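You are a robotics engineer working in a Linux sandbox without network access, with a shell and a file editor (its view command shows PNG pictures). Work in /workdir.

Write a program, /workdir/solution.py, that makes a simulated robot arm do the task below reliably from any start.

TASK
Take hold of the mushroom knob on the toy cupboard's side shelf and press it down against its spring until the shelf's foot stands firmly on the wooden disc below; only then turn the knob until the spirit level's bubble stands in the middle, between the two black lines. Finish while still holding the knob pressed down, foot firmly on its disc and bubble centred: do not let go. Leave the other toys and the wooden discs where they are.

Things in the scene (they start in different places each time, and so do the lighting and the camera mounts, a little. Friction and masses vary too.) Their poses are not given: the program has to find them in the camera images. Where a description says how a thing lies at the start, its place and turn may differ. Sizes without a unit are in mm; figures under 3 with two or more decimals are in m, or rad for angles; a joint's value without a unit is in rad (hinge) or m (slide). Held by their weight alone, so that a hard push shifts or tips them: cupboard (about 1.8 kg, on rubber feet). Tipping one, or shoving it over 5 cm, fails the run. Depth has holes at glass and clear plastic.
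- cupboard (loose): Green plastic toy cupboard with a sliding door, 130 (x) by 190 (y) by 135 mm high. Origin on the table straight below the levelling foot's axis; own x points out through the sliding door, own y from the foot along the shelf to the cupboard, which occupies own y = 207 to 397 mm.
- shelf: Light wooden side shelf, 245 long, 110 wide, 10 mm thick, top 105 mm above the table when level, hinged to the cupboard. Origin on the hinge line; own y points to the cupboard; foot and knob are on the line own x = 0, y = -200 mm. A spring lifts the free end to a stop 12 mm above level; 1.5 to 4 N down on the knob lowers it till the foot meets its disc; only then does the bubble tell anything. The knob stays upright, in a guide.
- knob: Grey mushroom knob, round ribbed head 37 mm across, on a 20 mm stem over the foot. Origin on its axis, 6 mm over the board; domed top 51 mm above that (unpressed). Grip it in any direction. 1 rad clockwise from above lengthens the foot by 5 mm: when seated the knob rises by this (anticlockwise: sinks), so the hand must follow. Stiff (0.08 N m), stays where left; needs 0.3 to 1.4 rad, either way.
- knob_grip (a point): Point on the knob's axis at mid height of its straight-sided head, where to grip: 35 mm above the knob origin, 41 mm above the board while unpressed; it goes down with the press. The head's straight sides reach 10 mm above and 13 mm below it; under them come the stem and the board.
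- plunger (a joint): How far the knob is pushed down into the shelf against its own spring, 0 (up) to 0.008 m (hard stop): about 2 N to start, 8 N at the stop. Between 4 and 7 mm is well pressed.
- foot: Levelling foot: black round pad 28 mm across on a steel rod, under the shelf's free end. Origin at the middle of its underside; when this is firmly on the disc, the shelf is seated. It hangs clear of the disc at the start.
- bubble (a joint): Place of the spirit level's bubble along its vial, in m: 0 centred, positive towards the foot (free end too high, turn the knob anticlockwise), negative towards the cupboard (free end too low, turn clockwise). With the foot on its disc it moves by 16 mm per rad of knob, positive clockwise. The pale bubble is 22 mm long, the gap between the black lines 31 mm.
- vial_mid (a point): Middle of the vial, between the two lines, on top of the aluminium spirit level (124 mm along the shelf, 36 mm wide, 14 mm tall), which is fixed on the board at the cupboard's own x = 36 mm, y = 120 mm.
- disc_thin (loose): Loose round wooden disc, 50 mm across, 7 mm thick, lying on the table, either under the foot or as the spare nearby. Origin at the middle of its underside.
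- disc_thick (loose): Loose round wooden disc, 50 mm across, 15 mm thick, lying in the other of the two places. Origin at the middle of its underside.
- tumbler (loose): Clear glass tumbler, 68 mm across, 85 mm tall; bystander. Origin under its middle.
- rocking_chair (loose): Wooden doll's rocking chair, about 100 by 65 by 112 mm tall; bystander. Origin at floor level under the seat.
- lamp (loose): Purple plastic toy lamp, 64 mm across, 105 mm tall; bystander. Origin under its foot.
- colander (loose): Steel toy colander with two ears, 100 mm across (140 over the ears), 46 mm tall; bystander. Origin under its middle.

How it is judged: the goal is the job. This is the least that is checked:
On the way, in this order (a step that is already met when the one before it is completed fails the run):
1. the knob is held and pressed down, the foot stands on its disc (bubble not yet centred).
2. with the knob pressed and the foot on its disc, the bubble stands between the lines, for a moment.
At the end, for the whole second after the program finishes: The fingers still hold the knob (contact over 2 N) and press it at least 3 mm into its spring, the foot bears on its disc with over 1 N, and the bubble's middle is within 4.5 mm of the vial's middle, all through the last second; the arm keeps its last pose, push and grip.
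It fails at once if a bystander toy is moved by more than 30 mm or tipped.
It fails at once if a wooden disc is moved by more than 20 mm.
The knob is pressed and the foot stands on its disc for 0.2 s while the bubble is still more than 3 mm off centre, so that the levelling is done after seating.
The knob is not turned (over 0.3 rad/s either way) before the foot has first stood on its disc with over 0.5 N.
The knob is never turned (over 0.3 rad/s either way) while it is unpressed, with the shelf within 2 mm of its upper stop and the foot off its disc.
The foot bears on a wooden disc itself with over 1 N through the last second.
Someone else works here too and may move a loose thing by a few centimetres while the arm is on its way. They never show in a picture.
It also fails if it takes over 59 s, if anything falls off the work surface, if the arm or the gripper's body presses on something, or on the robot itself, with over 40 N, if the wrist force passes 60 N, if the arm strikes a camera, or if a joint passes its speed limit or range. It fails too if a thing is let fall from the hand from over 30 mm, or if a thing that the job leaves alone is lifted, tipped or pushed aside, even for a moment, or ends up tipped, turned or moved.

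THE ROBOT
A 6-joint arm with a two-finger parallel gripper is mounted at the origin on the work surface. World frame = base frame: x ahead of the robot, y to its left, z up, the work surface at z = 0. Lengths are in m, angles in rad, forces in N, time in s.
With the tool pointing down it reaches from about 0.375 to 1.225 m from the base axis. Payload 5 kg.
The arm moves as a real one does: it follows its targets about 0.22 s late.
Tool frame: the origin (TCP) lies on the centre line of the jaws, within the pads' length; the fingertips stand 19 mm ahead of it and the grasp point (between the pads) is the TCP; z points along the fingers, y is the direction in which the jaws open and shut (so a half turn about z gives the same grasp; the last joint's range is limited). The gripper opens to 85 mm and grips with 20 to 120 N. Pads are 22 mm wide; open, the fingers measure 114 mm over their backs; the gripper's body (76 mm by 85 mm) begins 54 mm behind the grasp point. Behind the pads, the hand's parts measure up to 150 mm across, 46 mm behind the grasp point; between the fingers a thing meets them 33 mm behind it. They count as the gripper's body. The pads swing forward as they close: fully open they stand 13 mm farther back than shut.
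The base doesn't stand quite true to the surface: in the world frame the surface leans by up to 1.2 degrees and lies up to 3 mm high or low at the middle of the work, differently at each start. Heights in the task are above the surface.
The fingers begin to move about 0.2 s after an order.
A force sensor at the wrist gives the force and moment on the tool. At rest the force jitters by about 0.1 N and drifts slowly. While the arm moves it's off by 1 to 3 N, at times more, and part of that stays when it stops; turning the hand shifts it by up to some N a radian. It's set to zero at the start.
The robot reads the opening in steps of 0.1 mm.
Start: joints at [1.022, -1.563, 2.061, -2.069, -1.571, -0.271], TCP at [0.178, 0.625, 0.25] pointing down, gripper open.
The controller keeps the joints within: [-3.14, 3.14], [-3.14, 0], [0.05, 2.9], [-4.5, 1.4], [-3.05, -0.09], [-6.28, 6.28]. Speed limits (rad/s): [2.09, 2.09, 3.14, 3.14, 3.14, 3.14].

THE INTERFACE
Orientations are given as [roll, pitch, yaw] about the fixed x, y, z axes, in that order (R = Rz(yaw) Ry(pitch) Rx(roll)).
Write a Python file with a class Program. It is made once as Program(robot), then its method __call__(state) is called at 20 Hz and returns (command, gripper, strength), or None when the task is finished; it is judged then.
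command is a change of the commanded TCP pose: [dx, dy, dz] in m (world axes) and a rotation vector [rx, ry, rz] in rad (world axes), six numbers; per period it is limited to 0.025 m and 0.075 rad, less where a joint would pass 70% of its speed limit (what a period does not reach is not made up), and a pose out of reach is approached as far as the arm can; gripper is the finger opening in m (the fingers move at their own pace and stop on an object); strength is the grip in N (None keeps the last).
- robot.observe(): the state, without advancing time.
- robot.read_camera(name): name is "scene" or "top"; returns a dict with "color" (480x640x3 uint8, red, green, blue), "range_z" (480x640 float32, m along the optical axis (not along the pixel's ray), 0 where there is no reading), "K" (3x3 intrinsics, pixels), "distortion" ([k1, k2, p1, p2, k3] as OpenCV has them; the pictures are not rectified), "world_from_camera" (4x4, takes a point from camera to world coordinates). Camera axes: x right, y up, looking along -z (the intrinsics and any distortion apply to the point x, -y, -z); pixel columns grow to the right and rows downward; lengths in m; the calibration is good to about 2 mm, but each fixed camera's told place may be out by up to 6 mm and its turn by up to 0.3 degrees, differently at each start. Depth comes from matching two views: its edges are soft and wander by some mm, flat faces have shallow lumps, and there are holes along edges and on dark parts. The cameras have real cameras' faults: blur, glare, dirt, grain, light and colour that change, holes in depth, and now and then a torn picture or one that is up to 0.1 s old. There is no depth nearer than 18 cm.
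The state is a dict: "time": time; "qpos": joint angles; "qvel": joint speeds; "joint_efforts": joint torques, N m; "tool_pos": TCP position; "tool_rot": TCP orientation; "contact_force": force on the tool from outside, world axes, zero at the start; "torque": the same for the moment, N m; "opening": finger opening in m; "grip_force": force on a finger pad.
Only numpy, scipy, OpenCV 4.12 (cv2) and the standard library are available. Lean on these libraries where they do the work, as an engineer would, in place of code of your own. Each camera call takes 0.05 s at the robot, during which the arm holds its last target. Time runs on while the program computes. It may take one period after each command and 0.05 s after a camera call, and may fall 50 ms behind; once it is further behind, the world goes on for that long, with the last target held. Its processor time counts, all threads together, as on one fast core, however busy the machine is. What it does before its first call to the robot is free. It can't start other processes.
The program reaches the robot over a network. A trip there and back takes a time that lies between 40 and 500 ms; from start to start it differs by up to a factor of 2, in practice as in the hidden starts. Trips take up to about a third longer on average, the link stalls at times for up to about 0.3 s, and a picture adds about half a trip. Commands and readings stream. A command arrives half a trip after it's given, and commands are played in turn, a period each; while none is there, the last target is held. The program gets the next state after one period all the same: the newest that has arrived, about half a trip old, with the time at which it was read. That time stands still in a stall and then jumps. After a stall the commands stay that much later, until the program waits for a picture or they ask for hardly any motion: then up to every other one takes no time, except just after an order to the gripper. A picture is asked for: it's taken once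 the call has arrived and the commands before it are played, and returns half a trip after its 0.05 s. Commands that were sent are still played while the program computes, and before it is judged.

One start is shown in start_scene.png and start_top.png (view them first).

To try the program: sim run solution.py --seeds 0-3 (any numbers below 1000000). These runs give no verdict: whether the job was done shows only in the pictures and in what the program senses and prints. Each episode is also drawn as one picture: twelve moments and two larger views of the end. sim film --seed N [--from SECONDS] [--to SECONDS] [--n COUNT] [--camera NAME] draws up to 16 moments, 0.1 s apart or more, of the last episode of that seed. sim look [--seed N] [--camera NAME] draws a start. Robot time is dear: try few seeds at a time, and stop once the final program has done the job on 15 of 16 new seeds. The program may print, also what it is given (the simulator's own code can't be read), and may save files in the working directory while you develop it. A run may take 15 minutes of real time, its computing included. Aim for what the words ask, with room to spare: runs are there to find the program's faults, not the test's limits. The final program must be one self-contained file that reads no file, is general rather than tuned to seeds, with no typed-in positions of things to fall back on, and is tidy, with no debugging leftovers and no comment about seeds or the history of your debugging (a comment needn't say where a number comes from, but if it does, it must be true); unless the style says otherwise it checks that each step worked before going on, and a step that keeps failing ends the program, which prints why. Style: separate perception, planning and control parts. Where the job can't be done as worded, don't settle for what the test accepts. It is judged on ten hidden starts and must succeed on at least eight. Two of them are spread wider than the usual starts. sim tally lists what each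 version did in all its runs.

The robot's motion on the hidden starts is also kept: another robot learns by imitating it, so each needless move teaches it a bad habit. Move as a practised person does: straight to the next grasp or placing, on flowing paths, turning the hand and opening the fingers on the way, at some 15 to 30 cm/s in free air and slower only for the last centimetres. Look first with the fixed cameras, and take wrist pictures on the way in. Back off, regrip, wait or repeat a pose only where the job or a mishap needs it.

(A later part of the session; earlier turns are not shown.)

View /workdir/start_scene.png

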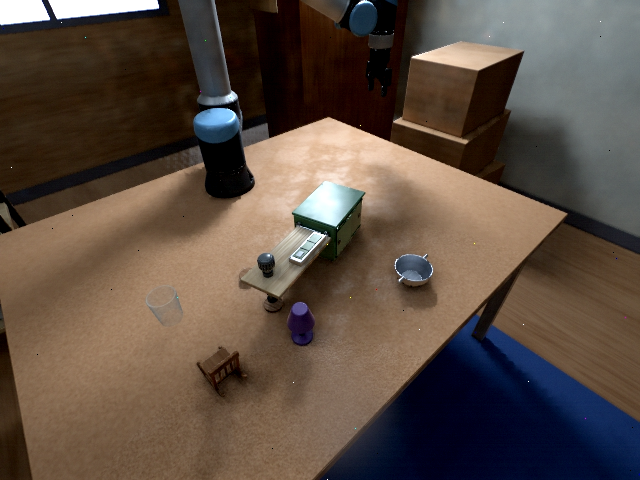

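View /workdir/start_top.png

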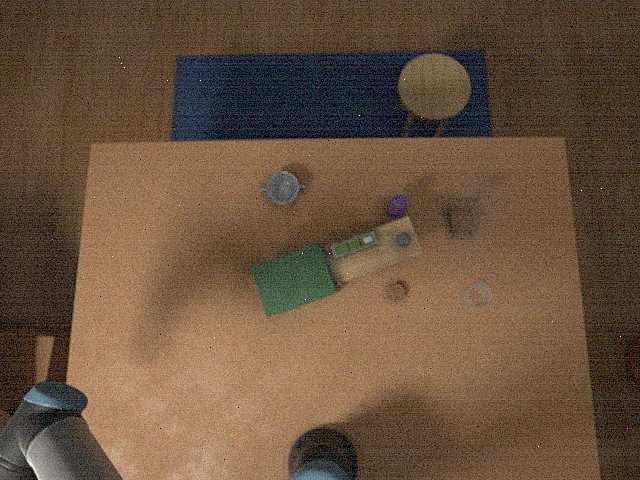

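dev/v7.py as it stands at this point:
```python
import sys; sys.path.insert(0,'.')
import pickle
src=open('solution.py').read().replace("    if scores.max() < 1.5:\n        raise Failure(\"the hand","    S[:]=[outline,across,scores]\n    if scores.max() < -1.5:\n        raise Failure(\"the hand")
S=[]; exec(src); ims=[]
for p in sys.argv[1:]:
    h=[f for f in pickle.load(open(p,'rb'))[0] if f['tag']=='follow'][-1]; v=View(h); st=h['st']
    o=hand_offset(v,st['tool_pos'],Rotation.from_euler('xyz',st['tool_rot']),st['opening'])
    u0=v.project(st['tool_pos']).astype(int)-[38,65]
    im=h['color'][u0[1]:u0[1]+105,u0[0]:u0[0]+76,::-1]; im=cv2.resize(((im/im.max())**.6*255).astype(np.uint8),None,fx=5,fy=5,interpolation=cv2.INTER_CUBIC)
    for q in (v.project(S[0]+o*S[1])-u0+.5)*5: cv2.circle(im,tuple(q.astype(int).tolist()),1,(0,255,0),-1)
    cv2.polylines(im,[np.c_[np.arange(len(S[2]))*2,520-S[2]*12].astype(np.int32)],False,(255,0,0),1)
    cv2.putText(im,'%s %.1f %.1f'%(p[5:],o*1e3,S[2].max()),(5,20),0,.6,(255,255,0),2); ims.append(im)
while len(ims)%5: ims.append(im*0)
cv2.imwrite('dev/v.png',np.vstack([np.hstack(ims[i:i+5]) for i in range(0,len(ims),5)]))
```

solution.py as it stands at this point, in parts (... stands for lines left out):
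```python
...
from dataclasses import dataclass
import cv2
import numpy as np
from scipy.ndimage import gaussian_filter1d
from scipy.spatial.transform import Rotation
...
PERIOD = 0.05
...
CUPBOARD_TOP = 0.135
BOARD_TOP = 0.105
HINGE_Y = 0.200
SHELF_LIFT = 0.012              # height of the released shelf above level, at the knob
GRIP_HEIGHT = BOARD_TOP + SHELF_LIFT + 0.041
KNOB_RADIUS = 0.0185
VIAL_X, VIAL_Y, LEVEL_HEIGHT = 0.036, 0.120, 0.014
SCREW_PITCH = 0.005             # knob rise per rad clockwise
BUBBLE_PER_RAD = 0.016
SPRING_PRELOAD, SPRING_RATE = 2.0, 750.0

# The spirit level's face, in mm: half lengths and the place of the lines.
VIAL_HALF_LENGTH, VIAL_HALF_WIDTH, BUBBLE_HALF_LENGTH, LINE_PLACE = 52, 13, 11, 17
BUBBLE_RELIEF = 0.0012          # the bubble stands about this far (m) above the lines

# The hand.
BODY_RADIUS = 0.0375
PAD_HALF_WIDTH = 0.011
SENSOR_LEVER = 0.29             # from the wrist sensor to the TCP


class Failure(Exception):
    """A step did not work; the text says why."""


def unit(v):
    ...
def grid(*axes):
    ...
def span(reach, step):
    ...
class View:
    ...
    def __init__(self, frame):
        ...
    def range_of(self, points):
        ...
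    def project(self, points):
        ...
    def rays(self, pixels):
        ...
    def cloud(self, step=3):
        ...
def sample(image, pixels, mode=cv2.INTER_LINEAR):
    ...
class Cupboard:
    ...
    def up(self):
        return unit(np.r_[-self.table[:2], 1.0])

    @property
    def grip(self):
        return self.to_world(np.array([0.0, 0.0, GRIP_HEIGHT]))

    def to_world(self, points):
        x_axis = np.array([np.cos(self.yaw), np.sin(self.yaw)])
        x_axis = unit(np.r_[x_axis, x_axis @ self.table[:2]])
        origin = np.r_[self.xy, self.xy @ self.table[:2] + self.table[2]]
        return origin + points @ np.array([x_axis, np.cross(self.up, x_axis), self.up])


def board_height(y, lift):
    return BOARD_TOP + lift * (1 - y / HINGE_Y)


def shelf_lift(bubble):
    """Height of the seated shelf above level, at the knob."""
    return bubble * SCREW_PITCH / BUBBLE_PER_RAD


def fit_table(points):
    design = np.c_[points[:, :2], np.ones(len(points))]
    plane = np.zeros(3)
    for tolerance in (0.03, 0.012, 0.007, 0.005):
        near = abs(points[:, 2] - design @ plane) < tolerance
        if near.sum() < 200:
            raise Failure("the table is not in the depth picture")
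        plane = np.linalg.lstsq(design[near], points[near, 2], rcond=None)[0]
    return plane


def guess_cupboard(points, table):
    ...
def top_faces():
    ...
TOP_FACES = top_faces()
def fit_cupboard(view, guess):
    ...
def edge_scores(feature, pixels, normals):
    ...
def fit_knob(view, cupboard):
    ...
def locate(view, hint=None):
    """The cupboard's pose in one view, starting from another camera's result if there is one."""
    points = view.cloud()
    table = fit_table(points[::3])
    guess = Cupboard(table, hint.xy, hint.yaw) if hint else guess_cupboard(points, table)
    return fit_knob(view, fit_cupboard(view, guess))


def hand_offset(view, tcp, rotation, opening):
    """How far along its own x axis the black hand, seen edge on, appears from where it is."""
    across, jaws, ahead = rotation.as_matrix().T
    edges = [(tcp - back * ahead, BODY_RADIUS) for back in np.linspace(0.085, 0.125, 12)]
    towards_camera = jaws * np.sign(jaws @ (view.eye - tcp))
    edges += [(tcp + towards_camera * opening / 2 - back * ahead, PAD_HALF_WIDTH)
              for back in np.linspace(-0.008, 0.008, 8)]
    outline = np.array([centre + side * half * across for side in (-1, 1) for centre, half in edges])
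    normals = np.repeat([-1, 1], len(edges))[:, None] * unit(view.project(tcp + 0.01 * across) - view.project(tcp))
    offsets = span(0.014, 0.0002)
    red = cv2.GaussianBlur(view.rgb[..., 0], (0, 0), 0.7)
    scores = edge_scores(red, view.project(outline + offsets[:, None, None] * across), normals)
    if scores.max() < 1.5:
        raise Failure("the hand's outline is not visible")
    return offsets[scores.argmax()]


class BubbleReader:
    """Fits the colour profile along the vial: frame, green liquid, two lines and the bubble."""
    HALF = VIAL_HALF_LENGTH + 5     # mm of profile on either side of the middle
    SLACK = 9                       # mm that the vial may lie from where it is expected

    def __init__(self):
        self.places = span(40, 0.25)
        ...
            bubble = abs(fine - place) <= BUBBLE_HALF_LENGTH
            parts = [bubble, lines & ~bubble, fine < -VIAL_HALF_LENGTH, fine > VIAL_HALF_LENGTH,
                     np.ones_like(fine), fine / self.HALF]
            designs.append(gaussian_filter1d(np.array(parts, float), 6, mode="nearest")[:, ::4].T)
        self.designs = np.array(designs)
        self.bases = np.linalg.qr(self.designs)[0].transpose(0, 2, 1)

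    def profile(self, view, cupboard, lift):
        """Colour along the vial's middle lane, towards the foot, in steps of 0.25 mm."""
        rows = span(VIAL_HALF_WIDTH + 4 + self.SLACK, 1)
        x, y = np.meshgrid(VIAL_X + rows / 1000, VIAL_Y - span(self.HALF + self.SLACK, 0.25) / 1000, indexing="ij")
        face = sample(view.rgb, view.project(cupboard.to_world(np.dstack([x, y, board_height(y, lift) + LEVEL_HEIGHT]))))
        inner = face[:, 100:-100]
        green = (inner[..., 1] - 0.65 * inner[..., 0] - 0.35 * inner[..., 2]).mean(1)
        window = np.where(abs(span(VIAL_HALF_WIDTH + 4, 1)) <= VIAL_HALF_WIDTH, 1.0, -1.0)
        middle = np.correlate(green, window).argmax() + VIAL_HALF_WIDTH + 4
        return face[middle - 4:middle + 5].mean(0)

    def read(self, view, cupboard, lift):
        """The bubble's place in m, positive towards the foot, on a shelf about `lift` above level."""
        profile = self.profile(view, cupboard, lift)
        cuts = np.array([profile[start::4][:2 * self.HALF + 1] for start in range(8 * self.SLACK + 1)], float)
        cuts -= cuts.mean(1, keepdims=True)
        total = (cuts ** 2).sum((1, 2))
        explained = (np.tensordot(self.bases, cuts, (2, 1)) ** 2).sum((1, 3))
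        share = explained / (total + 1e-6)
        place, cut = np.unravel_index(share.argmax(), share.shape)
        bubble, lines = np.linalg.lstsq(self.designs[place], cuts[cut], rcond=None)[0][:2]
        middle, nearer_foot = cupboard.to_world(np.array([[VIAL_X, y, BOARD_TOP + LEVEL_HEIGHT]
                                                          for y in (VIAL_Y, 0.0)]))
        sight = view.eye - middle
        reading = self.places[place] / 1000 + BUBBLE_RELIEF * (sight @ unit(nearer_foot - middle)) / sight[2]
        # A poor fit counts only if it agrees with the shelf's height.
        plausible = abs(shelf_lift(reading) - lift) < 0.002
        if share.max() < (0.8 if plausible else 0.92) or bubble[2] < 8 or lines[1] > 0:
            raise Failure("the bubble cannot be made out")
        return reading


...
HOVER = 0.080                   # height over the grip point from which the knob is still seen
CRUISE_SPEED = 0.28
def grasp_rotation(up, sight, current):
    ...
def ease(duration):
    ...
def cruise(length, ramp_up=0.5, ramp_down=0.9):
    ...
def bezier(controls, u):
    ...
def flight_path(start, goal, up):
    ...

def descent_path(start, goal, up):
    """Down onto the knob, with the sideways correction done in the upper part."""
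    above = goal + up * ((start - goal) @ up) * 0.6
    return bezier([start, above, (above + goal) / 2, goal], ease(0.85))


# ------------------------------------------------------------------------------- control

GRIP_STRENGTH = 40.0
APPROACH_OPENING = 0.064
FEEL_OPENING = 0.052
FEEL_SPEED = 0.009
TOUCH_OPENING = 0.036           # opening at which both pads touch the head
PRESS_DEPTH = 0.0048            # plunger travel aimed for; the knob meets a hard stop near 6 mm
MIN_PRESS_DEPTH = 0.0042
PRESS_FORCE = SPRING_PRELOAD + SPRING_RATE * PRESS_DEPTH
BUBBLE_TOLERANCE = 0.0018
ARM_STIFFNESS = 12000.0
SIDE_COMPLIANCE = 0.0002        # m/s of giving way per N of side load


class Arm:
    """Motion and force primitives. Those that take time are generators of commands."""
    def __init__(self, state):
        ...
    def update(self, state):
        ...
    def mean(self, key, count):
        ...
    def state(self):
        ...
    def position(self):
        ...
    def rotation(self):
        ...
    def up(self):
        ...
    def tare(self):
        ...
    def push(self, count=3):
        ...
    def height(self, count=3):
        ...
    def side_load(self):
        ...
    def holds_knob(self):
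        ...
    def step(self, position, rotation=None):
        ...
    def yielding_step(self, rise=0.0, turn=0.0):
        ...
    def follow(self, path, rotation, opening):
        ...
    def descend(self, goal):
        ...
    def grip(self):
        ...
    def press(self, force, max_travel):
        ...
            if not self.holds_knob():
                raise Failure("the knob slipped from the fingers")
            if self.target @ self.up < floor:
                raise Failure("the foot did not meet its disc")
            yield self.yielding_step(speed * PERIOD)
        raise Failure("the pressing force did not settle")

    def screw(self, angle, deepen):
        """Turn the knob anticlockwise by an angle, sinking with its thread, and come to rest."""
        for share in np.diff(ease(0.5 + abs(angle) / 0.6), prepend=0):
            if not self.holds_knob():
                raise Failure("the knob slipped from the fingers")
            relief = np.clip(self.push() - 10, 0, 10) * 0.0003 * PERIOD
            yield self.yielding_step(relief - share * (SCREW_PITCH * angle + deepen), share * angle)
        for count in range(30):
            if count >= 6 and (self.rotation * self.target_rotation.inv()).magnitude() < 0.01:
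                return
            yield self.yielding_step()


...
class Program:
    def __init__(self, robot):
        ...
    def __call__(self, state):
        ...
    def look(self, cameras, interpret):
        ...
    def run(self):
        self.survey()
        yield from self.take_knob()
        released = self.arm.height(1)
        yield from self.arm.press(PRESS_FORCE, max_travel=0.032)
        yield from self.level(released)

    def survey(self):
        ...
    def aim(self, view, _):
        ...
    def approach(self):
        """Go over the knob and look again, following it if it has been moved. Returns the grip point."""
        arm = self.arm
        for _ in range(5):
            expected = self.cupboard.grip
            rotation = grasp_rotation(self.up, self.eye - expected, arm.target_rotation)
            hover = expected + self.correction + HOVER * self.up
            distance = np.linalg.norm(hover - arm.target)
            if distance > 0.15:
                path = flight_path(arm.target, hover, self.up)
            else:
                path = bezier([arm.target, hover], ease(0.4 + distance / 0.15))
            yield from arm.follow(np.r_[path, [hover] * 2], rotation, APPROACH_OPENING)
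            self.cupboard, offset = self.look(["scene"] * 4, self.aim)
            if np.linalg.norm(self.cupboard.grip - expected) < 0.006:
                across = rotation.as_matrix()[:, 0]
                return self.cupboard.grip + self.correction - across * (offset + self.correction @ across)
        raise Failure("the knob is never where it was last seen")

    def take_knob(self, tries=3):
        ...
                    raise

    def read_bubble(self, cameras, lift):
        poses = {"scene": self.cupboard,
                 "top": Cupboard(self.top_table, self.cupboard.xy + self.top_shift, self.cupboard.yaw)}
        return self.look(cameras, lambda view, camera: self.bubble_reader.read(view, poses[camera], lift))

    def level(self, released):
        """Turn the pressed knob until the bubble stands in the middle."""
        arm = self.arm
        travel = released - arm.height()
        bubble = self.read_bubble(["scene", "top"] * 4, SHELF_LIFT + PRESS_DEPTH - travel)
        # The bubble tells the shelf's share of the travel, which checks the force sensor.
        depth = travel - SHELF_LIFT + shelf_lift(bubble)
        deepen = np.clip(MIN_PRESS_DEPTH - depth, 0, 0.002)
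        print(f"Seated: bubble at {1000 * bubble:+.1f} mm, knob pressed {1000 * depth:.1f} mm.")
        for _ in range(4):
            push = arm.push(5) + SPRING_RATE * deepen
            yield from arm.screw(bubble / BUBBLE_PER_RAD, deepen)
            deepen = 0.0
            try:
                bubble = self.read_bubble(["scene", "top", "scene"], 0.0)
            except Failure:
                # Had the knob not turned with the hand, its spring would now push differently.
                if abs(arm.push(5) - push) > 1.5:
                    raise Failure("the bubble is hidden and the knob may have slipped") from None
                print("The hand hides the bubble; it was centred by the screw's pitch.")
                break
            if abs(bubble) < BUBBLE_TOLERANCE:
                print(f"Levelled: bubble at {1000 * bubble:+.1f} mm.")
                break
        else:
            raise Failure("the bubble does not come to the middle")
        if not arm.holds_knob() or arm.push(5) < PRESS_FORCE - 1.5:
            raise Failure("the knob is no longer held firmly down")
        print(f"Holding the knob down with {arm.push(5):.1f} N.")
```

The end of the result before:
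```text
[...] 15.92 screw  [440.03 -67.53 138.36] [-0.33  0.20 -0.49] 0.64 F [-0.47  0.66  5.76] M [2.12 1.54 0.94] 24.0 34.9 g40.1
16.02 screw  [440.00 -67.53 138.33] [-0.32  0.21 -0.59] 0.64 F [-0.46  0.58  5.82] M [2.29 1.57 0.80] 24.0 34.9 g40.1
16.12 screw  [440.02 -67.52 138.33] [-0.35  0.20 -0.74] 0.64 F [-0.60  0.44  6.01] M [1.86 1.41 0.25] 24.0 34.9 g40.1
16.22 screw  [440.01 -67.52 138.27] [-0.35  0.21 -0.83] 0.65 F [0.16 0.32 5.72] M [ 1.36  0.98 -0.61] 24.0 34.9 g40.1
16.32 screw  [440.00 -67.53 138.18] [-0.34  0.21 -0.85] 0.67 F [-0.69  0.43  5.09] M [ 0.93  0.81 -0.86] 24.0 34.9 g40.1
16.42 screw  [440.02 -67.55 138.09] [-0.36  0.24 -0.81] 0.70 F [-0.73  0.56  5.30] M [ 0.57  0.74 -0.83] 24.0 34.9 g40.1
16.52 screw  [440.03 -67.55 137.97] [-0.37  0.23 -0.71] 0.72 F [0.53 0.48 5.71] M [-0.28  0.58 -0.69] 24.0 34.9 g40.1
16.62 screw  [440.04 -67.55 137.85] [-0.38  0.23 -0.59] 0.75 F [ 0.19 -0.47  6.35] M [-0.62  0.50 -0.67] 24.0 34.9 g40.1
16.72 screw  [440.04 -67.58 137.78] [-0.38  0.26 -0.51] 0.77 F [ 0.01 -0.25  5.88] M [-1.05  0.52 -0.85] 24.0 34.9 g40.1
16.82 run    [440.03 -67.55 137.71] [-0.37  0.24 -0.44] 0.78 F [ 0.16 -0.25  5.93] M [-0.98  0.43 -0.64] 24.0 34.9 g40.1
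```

```bash
cd /workdir; cp data/r40788.pkl data/old34.pkl; cat solution.py dev/wrap.py > dev/w.py; cat >> dev/w.py <<'E'
def _lv(s,released):
    tot=0
    for a in [-.12]*5+[.12]*5+[-.6,.6,0]:
        o=[]
        for cam in ['scene']*3+['top']:
            try: o.append('%.1f'%(1e3*s.read_bubble([cam],.017-released+s.arm.height(1))))
            except Failure: o.append('-')
        print('t %.1f turn %.2f'%(s.arm.state['time'],tot),o,'z %.2f F %.1f'%((released-s.arm.height(1))*1e3,s.arm.push(3)),s.arm.side_load().round(1))
        if a: yield from s.arm.screw(a,0)
        tot+=a
Program.level=_lv
E
sim run dev/w.py --seeds 34
```

```text
seed 34: stopped at 36.00 s: the program stopped with an error, or used up its computing time (36.0 s)
  peaks (forces smoothed over 0.04 s; joint_speed as a share of its limit): {'wrist_N': 5.99, 'joint_speed': 0.33}
  printed:
    Traceback (most recent call last):
      File "/workdir/dev/w.py", line 689, in __call__
        print(len(s.fr),'pics',nm[14:]); _pk.dump((s.fr,s.log),open(nm,'wb'))
                                         ~~~~~~~~^^^^^^^^^^^^^^^^^^^^^^^^^^^^
    OSError: [Errno 27] File too large
    aim t=4.2 moved [ 2.4 -1.5 -0. ] hand off 1.2 corr [-0.2 -1.7 -3.6] yaw 11 [ 0.443 -0.067  0.16 ]
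    t 11.4 turn 0.00 ['-8.0', '-7.5', '-7.7', '-5.2'] z 20.11 F 5.6 [-0.9 -0.8  0. ]
    t 13.3 turn -0.12 ['-4.2', '-4.2', '-4.2', '-2.2'] z 19.52 F 5.6 [-1.2 -0.4  0. ]
    t 15.2 turn -0.24 ['-2.2', '-1.7', '-1.7', '0.3'] z 18.95 F 5.8 [-1.2  0.   0. ]
    t 17.2 turn -0.36 ['2.0', '1.5', '1.5', '3.3'] z 18.35 F 5.4 [-1.1  0.5  0. ]
    t 19.1 turn -0.48 ['3.8', '3.5', '3.8', '5.8'] z 17.77 F 5.7 [-1.   0.9  0. ]
    t 21.0 turn -0.60 ['6.3', '6.3', '6.3', '8.1'] z 17.16 F 5.6 [-0.8  1.2  0. ]
    t 22.9 turn -0.48 ['3.3', '2.8', '2.8', '4.8'] z 17.69 F 5.4 [-0.1  0.4  0. ]
    t 24.8 turn -0.36 ['0.5', '0.5', '0.5', '1.8'] z 18.24 F 5.4 [ 0.4 -0.2 -0. ]
    t 26.7 turn -0.24 ['-3.2', '-3.0', '-3.2', '-0.7'] z 18.81 F 5.5 [ 0.7 -0.6 -0. ]
    t 28.6 turn -0.12 ['-5.0', '-5.2', '-5.2', '-2.9'] z 19.40 F 5.4 [ 0.9 -0.8 -0. ]
    t 30.5 turn 0.00 ['-8.0', '-7.2', '-7.2', '-5.2'] z 19.99 F 5.3 [ 1.1 -0.9 -0. ]
    t 33.2 turn -0.60 ['6.5', '6.8', '6.8', '8.3'] z 17.18 F 5.5 [-1.2  1.2  0. ]
    t 35.9 turn 0.00 ['-7.7', '-8.0', '-8.0', '-5.4'] z 19.97 F 5.3 [ 1.3 -0.9 -0. ]
    DONE t=35.9
    grip 2.1s side max 2.2 push -0.2..1.4 xy moved 2.2 | press 2.8s side max 1.7 push 1.4..5.6 xy moved 0.4 | screw 24.5s side max 2.1 push 4.5..6.3 xy moved 0.6 | 55 pics r40788.pkl
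seed 34 drawn, picture: /workdir/pics/film_17_34.png
1 run
```

```bash
cd /workdir; mv data/old34.pkl data/r40788.pkl; python3 - <<'E'
s=open('solution.py').read()
def rep(a,b):
    global s
    assert s.count(a)==1,a
    s=s.replace(a,b)
def between(a,b,new):
    global s
    i=s.index(a); j=s.index(b,i) if b else len(s); s=s[:i]+new+s[j:]
rep("BUBBLE_PER_RAD = 0.016\n","BUBBLE_PER_RAD = 0.016          # nominal; the true figure differs and is measured while turning\n")
rep("BUBBLE_RELIEF = 0.0012          # the bubble stands about this far (m) above the lines","BUBBLE_RELIEF = 0.0018          # apparent height (m) of the bubble over the lines, for parallax")
rep("BODY_RADIUS = 0.0375\nPAD_HALF_WIDTH = 0.011\n","PAD_HALF_WIDTH, LINK_HALF_WIDTH = 0.0105, 0.0135\n")
between("def hand_offset","class BubbleReader",'''def hand_offset(view, tcp, rotation, opening):
    """How far along the hand's x axis its near finger appears from where it is; None if unclear."""
    across, jaws, ahead = rotation.as_matrix().T
    outward = jaws * np.sign(jaws @ (view.eye - tcp))
    pad, link = tcp + outward * (opening / 2 + 0.004), tcp + outward * (opening / 2 + 0.010)
    edges = ([(pad - back * ahead, PAD_HALF_WIDTH) for back in np.linspace(-0.008, 0.008, 8)]
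             + [(link - back * ahead, LINK_HALF_WIDTH) for back in np.linspace(0.028, 0.040, 5)])
    outline = np.array([centre + side * half * across for side in (-1, 1) for centre, half in edges])
    normals = np.repeat([-1, 1], len(edges))[:, None] * unit(view.project(tcp + 0.01 * across) - view.project(tcp))
    offsets = span(0.014, 0.0002)
    red = cv2.GaussianBlur(view.rgb[..., 0], (0, 0), 0.7)
    scores = edge_scores(red, view.project(outline + offsets[:, None, None] * across), normals)
    return offsets[scores.argmax()] if scores.max() > 2 else None


''')
between("class BubbleReader","    def profile",'''class VialModel:
    """Colour profiles of a stretch of the vial (in mm), one for each place of the bubble."""

    def __init__(self, first, last, min_share):
        self.first, self.last, self.min_share = first, last, min_share
        self.places = np.arange(first + 13, last - 13, 0.25)
        fine = np.arange(first, last + 0.1, 0.25)
        lines = abs(abs(fine) - LINE_PLACE) <= 1.5
        frame = [end for end in (fine < -VIAL_HALF_LENGTH, fine > VIAL_HALF_LENGTH) if end.any()]
        designs = []
        for place in self.places:
            bubble = abs(fine - place) <= BUBBLE_HALF_LENGTH
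            parts = [bubble, lines & ~bubble, *frame, np.ones_like(fine), fine / VIAL_HALF_LENGTH]
            designs.append(gaussian_filter1d(np.array(parts, float), 6, mode="nearest")[:, ::4].T)
        self.designs = np.array(designs)
        self.bases = np.linalg.qr(self.designs)[0].transpose(0, 2, 1)

    def fit(self, cuts):
        """Unexplained share and bubble place of the best match among the cuts; None if it is poor."""
        cuts = cuts - cuts.mean(1, keepdims=True)
        explained = (np.tensordot(self.bases, cuts, (2, 1)) ** 2).sum((1, 3))
        share = explained / ((cuts ** 2).sum((1, 2)) + 1e-6)
        place, cut = np.unravel_index(share.argmax(), share.shape)
        bubble, lines = np.linalg.lstsq(self.designs[place], cuts[cut], rcond=None)[0][:2]
        pale_bubble, dark_lines = bubble[2] > max(10, -0.3 * lines[1]), lines[1] < -0.05 * bubble[2]
        if share.max() > self.min_share and pale_bubble and dark_lines and 0 < cut < len(cuts) - 1:
            return 1 - share.max(), self.places[place]
        return None


class BubbleReader:
    """Reads the bubble against the lines, from the whole vial or with one end of it hidden."""
    HALF = VIAL_HALF_LENGTH + 5     # mm of profile on either side of the middle
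    SLACK = 9                       # mm that the vial may lie from where it is expected

    def __init__(self):
        self.whole = VialModel(-self.HALF, self.HALF, 0.8)
        self.parts = [VialModel(-self.HALF, 22, 0.9), VialModel(-22, self.HALF, 0.9)]

''')
between("        cuts = np.array([profile","# ------",'''        cuts = np.array([profile[start::4][:2 * self.HALF + 1] for start in range(8 * self.SLACK + 1)], float)
        fits = []
        for model in (self.whole, *self.parts):
            fit = model.fit(cuts[:, self.HALF + model.first:self.HALF + model.last + 1])
            if fit:
                fits.append((fit[0] if model is self.whole else 2.5 * fit[0], fit[1]))
        if not fits:
            raise Failure("the bubble cannot be made out")
        sight = view.eye - cupboard.vial
        towards_foot = np.array([np.sin(cupboard.yaw), -np.cos(cupboard.yaw), 0.0])
        return min(fits)[1] / 1000 + BUBBLE_RELIEF * (sight @ towards_foot) / sight[2]


''')
rep('''    def to_world(self''','''    @property
    def vial(self):
        return self.to_world(np.array([VIAL_X, VIAL_Y, BOARD_TOP + LEVEL_HEIGHT]))

    def to_world(self''')
between("def shelf_lift","def fit_table","")
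rep("# ------------------------------------------------------------------------------- control",'''def first_turn(bubble, cupboard, eye):
    """The turn that should centre the bubble, cut short if a finger would come to hide it."""
    angle = bubble / BUBBLE_PER_RAD
    sight = unit((eye - cupboard.grip)[:2])
    clearance = abs((cupboard.vial - cupboard.grip)[:2] @ [-sight[1], sight[0]])
    # Turning anticlockwise swings the near finger towards the vial; the far one comes round later.
    if clearance < 0.08 and not -1.1 < angle < 0.6:
        return 0.45 if angle > 0 else -0.9
    return angle


def bubble_rate(turned, moved):
    """Bubble travel per rad, from what a turn has shown, drawn to the nominal if it was short."""
    weight = 0.05
    rate = (weight * BUBBLE_PER_RAD - turned * moved) / (weight + turned ** 2)
    return np.clip(rate, 0.6 * BUBBLE_PER_RAD, 1.8 * BUBBLE_PER_RAD)


# ------------------------------------------------------------------------------- control''')
rep('''                across = rotation.as_matrix()[:, 0]
                return self.cupboard.grip + self.correction - across * (offset + self.correction @ across)
''','''                across = rotation.as_matrix()[:, 0]
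                sideways = 0.0 if offset is None else offset + self.correction @ across
                return self.cupboard.grip + self.correction - sideways * across
''')
between("    def level(self",None,'''    def level(self, released):
        """Turn the pressed knob until the bubble stands in the middle."""
        arm = self.arm
        lift = SHELF_LIFT + PRESS_DEPTH - (released - arm.height())
        first = self.read_bubble(["scene", "top"] * 4, lift)
        print(f"Seated, with the bubble at {1000 * first:+.1f} mm.")
        push = arm.push(5)
        angle, turned = first_turn(first, self.cupboard, self.eye), 0.0
        bubble, rate = first, BUBBLE_PER_RAD
        for _ in range(6):
            yield from arm.screw(angle)
            turned += angle
            try:
                bubble = self.read_bubble(["scene", "top", "scene"], lift - SCREW_PITCH * turned)
                rate = bubble_rate(turned, bubble - first)
                source = "seen"
            except Failure:
                # Had the knob not turned with the hand, its spring would now push differently.
                if abs(arm.push(5) - push) > 1.5:
                    raise Failure("the bubble is hidden and the knob may have slipped") from None
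                bubble -= rate * angle
                source = "hidden, reckoned"
            print(f"Turned {turned:+.2f} rad: bubble {source} at {1000 * bubble:+.1f} mm.")
            if abs(bubble) < BUBBLE_TOLERANCE:
                return
            angle = bubble / rate
        raise Failure("the bubble does not come to the middle")

    def hold(self, released):
        """With the shelf level, the hand's travel tells the depth of press apart from the force sensor."""
        arm = self.arm
        depth = released - arm.height() - SHELF_LIFT
        if depth < MIN_PRESS_DEPTH:
            yield from arm.screw(0.0, deepen=min(PRESS_DEPTH - depth, 0.002))
        if not arm.holds_knob() or arm.push(5) < PRESS_FORCE - 1.5:
            raise Failure("the knob is no longer held firmly down")
        print(f"Done: holding the knob down with {arm.push(5):.1f} N.")
''')
rep("        yield from self.level(released)\n","        yield from self.level(released)\n        yield from self.hold(released)\n")
rep("def screw(self, angle, deepen):","def screw(self, angle, deepen=0.0):")
rep("MIN_PRESS_DEPTH = 0.0042","MIN_PRESS_DEPTH = 0.004")
rep("BUBBLE_TOLERANCE = 0.0018","BUBBLE_TOLERANCE = 0.0017")
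open('solution.py','w').write(s)
w=open('dev/wrap.py').read().replace("%(o*1e3)","%(np.nan if o is None else o*1e3)")
open('dev/wrap.py','w').write(w)
w=open('dev/v7.py').read()
import re
w=re.sub(r"src=.*\n",lambda m:'''src=open('solution.py').read().replace("    return offsets[scores","    S[:]=[outline,across,scores]\\n    return offsets[scores")\n''',w)
open('dev/v7.py','w').write(w)
E
cat > dev/t7.py <<'E'
import sys; sys.path.insert(0,'.')
from solution import *
import pickle
B=BubbleReader()
of=VialModel.fit; L=[]
def fit(s,c):
    r=of(s,c); L.append('   -    ' if r is None else '%.2f/%5.1f'%r); return r
VialModel.fit=fit
for p in sys.argv[1:]:
  fr,log=pickle.load(open(p,'rb')); k={'top':locate(View(fr[0]))}; k['scene']=locate(View(fr[1]),k['top'])
  z0=[l for l in log if l['tag']=='press'][0]['tool_pos'][2]; last=None
  for f in fr:
    lift=.017-(z0-f['st']['tool_pos'][2]) if f['tag'] in('press','screw','end','hold','turn') else .012
    if f['tag'] in ('follow','hover','down','close') or last==(f['name'],round(lift*2e3)): continue
    last=(f['name'],round(lift*2e3)); L.clear()
    try: b=B.read(View(f),k[f['name']],lift)*1e3
    except Failure: b=np.nan
    print(p[5:11],f['name'].ljust(5),f['tag'].ljust(5),'b %5.1f geo %5.1f'%(b,lift*3200),L)
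E
python3 dev/t7.py data/[qr]*.pkl; python3 dev/v7.py data/r*.pkl
```

View /workdir/dev/v.png

```text
q4091. top         b  37.4 geo  38.4 ['0.01/ 37.2', '   -    ', '0.02/ 37.2']
q4091. scene       b  37.3 geo  38.4 ['0.11/ 35.0', '   -    ', '0.07/ 35.2']
q4091. scene hold  b  12.6 geo  16.0 ['0.04/ 10.2', '0.05/  8.8', '0.04/ 10.2']
q4091. top   hold  b  13.4 geo  16.1 ['0.07/ 13.2', '   -    ', '   -    ']
q4091. scene turn  b   5.1 geo   8.0 ['0.08/  2.8', '0.09/  2.8', '0.06/  2.8']
q4091. top   turn  b   6.1 geo   8.0 ['0.01/  6.0', '0.01/  6.0', '   -    ']
r37769 top   start b  36.7 geo  38.4 ['0.01/ 36.8', '   -    ', '0.01/ 37.5']
r37769 scene start b  37.9 geo  38.4 ['0.04/ 36.0', '   -    ', '0.04/ 36.2']
r37769 scene press b  13.4 geo  12.2 ['0.03/ 11.5', '   -    ', '0.03/ 12.0']
r37769 scene screw b   2.6 geo   0.1 ['0.04/  0.8', '0.02/  0.8', '0.04/  1.0']
r37769 scene screw b   1.1 geo  -1.9 ['0.03/ -0.8', '0.01/ -0.8', '0.03/ -0.2']
r37769 top   end   b   0.7 geo  -1.9 ['0.01/  0.8', '0.01/  0.5', '0.01/  1.0']
r37769 scene end   b   1.4 geo  -2.0 ['0.03/ -0.5', '0.01/ -0.5', '0.03/ -0.2']
r38687 top   start b  38.6 geo  38.4 ['0.01/ 38.8', '   -    ', '0.01/ 38.5']
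r38687 scene start b  38.9 geo  38.4 ['0.01/ 37.2', '   -    ', '0.01/ 37.2']
r38687 scene press b  14.7 geo  12.0 ['0.02/ 13.0', '   -    ', '0.01/ 13.2']
r38687 scene screw b   0.7 geo  -1.2 ['0.03/ -1.0', '0.01/ -1.0', '0.03/ -1.0']
r38687 top   end   b   0.4 geo  -1.3 ['0.01/  0.5', '0.01/  1.0', '0.01/  0.2']
r38687 scene end   b   0.9 geo  -1.3 ['0.02/ -0.8', '0.01/ -0.8', '0.02/ -1.0']
r38831 top   start b  37.9 geo  38.4 ['0.05/ 37.8', '   -    ', '0.05/ 37.5']
r38831 scene start b  38.1 geo  38.4 ['0.02/ 38.0', '   -    ', '0.01/ 38.2']
r38831 scene press b  10.3 geo   8.4 ['0.02/ 10.2', '0.03/  8.8', '0.01/ 10.5']
r38831 scene screw b  -0.4 geo  -1.9 ['0.03/ -0.5', '0.02/ -0.2', '0.01/ -0.5']
r38831 top   end   b  -0.1 geo  -1.8 ['0.06/ -0.2', '0.06/ -0.2', '0.05/  0.5']
r38831 scene end   b   0.1 geo  -1.8 ['0.02/  0.0', '0.02/  0.0', '0.01/ -0.2']
r40540 top   start b  37.8 geo  38.4 ['0.02/ 37.5', '   -    ', '0.02/ 37.2']
r40540 scene start b  36.2 geo  38.4 ['0.10/ 33.8', '   -    ', '0.07/ 34.5']
r40540 scene press b  10.4 geo  11.5 ['0.08/  8.0', '0.06/  8.2', '0.07/  8.2']
r40540 scene screw b   2.7 geo   2.2 ['0.07/  0.2', '0.05/  0.8', '0.05/  1.0']
r40540 scene screw b   1.9 geo   0.3 ['0.10/ -0.5', '0.09/ -0.5', '0.08/  0.2']
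r40540 top   end   b   3.3 geo   0.3 ['0.16/  2.5', '0.01/  3.0', '   -    ']
r40540 scene end   b   1.9 geo   0.2 ['0.09/ -0.5', '0.08/ -0.2', '0.07/  0.2']
r40601 top   start b  38.3 geo  38.4 ['0.01/ 38.2', '   -    ', '0.01/ 38.2']
r40601 scene start b  39.4 geo  38.4 ['0.02/ 37.0', '   -    ', '0.01/ 36.8']
r40601 scene press b  18.9 geo  16.9 ['0.02/ 16.5', '   -    ', '0.02/ 17.0']
r40601 scene screw b   nan geo   0.0 ['   -    ', '   -    ', '   -    ']
r40788 top   start b  38.1 geo  38.4 ['0.01/ 38.0', '   -    ', '0.01/ 37.8']
r40788 scene start b  37.0 geo  38.4 ['0.03/ 35.0', '   -    ', '0.03/ 34.8']
r40788 scene press b  -7.3 geo -10.1 ['0.04/ -9.2', '0.03/ -8.8', '0.03/ -9.0']
r40788 scene screw b   5.5 geo  -2.3 ['0.03/  3.5', '0.03/  4.2', '0.02/  2.8']
r40788 scene screw b  -2.3 geo  -6.3 ['0.05/ -4.2', '0.06/ -3.2', '0.03/ -5.0']
r40788 scene screw b   3.0 geo  -3.7 ['0.03/  1.0', '0.03/  1.8', '0.03/  1.0']
r40788 scene screw b  -1.5 geo  -5.7 ['0.05/ -3.5', '0.05/ -2.2', '0.03/ -4.0']
r40916 top   start b  37.4 geo  38.4 ['0.01/ 37.2', '   -    ', '0.02/ 37.2']
r40916 scene start b  36.6 geo  38.4 ['0.06/ 34.2', '   -    ', '0.04/ 34.8']
r40916 scene press b  14.3 geo  15.4 ['0.05/ 12.0', '   -    ', '0.03/ 12.2']
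r40916 scene screw b   3.1 geo   3.2 ['0.08/  0.8', '0.05/  1.2', '0.07/  1.2']
r40916 top   end   b   2.6 geo   3.2 ['0.01/  2.5', '0.02/  2.2', '   -    ']
r40916 scene end   b   3.1 geo   3.2 ['0.07/  0.8', '0.05/  1.0', '0.06/  1.0']
r42171 top   start b  38.4 geo  38.4 ['0.02/ 38.2', '   -    ', '0.01/ 38.0']
r42171 scene start b  37.8 geo  38.4 ['0.05/ 35.2', '   -    ', '0.03/ 35.2']
r42171 scene press b   9.0 geo   7.8 ['0.04/  6.5', '0.02/  7.0', '0.03/  7.2']
r42171 scene screw b   2.3 geo  -0.1 ['0.06/ -0.2', '0.03/ -0.2', '0.04/  0.2']
r42171 top   end   b   2.4 geo  -0.1 ['0.06/  3.0', '0.01/  2.2', '0.06/  2.8']
r42171 scene end   b   2.3 geo  -0.1 ['0.06/ -0.2', '0.03/ -0.2', '0.04/  0.5']
r44102 top   start b  38.6 geo  38.4 ['0.01/ 38.5', '   -    ', '0.01/ 38.2']
r44102 scene start b  38.0 geo  38.4 ['0.07/ 35.8', '   -    ', '0.06/ 37.2']
r44102 scene press b -14.8 geo -18.0 ['0.05/-17.0', '0.03/-15.8', '   -    ']
r44102 scene screw b   2.0 geo  -2.9 ['0.06/ -0.2', '0.03/  0.5', '0.06/  0.2']
r44102 top   end   b   3.4 geo  -3.0 ['   -    ', '0.00/  3.2', '   -    ']
r44102 scene end   b   2.0 geo  -2.9 ['0.06/ -0.2', '0.03/  0.5', '0.05/  0.2']
r44541 top   start b  38.3 geo  38.4 ['0.01/ 38.2', '   -    ', '0.01/ 38.2']
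r44541 scene start b  39.2 geo  38.4 ['0.02/ 38.8', '   -    ', '0.01/ 39.0']
r44541 scene press b  -6.6 geo  -9.5 ['0.01/ -7.0', '0.01/ -7.0', '0.01/ -7.0']
r44541 top   press b  -6.7 geo  -9.5 ['0.01/ -6.8', '0.01/ -6.5', '0.01/ -6.8']
r44541 scene screw b   1.2 geo  -3.7 ['0.02/  0.8', '0.02/  0.8', '0.01/  0.8']
r44541 top   screw b   0.5 geo  -3.7 ['0.01/  0.5', '0.01/  1.0', '0.01/  0.5']
```

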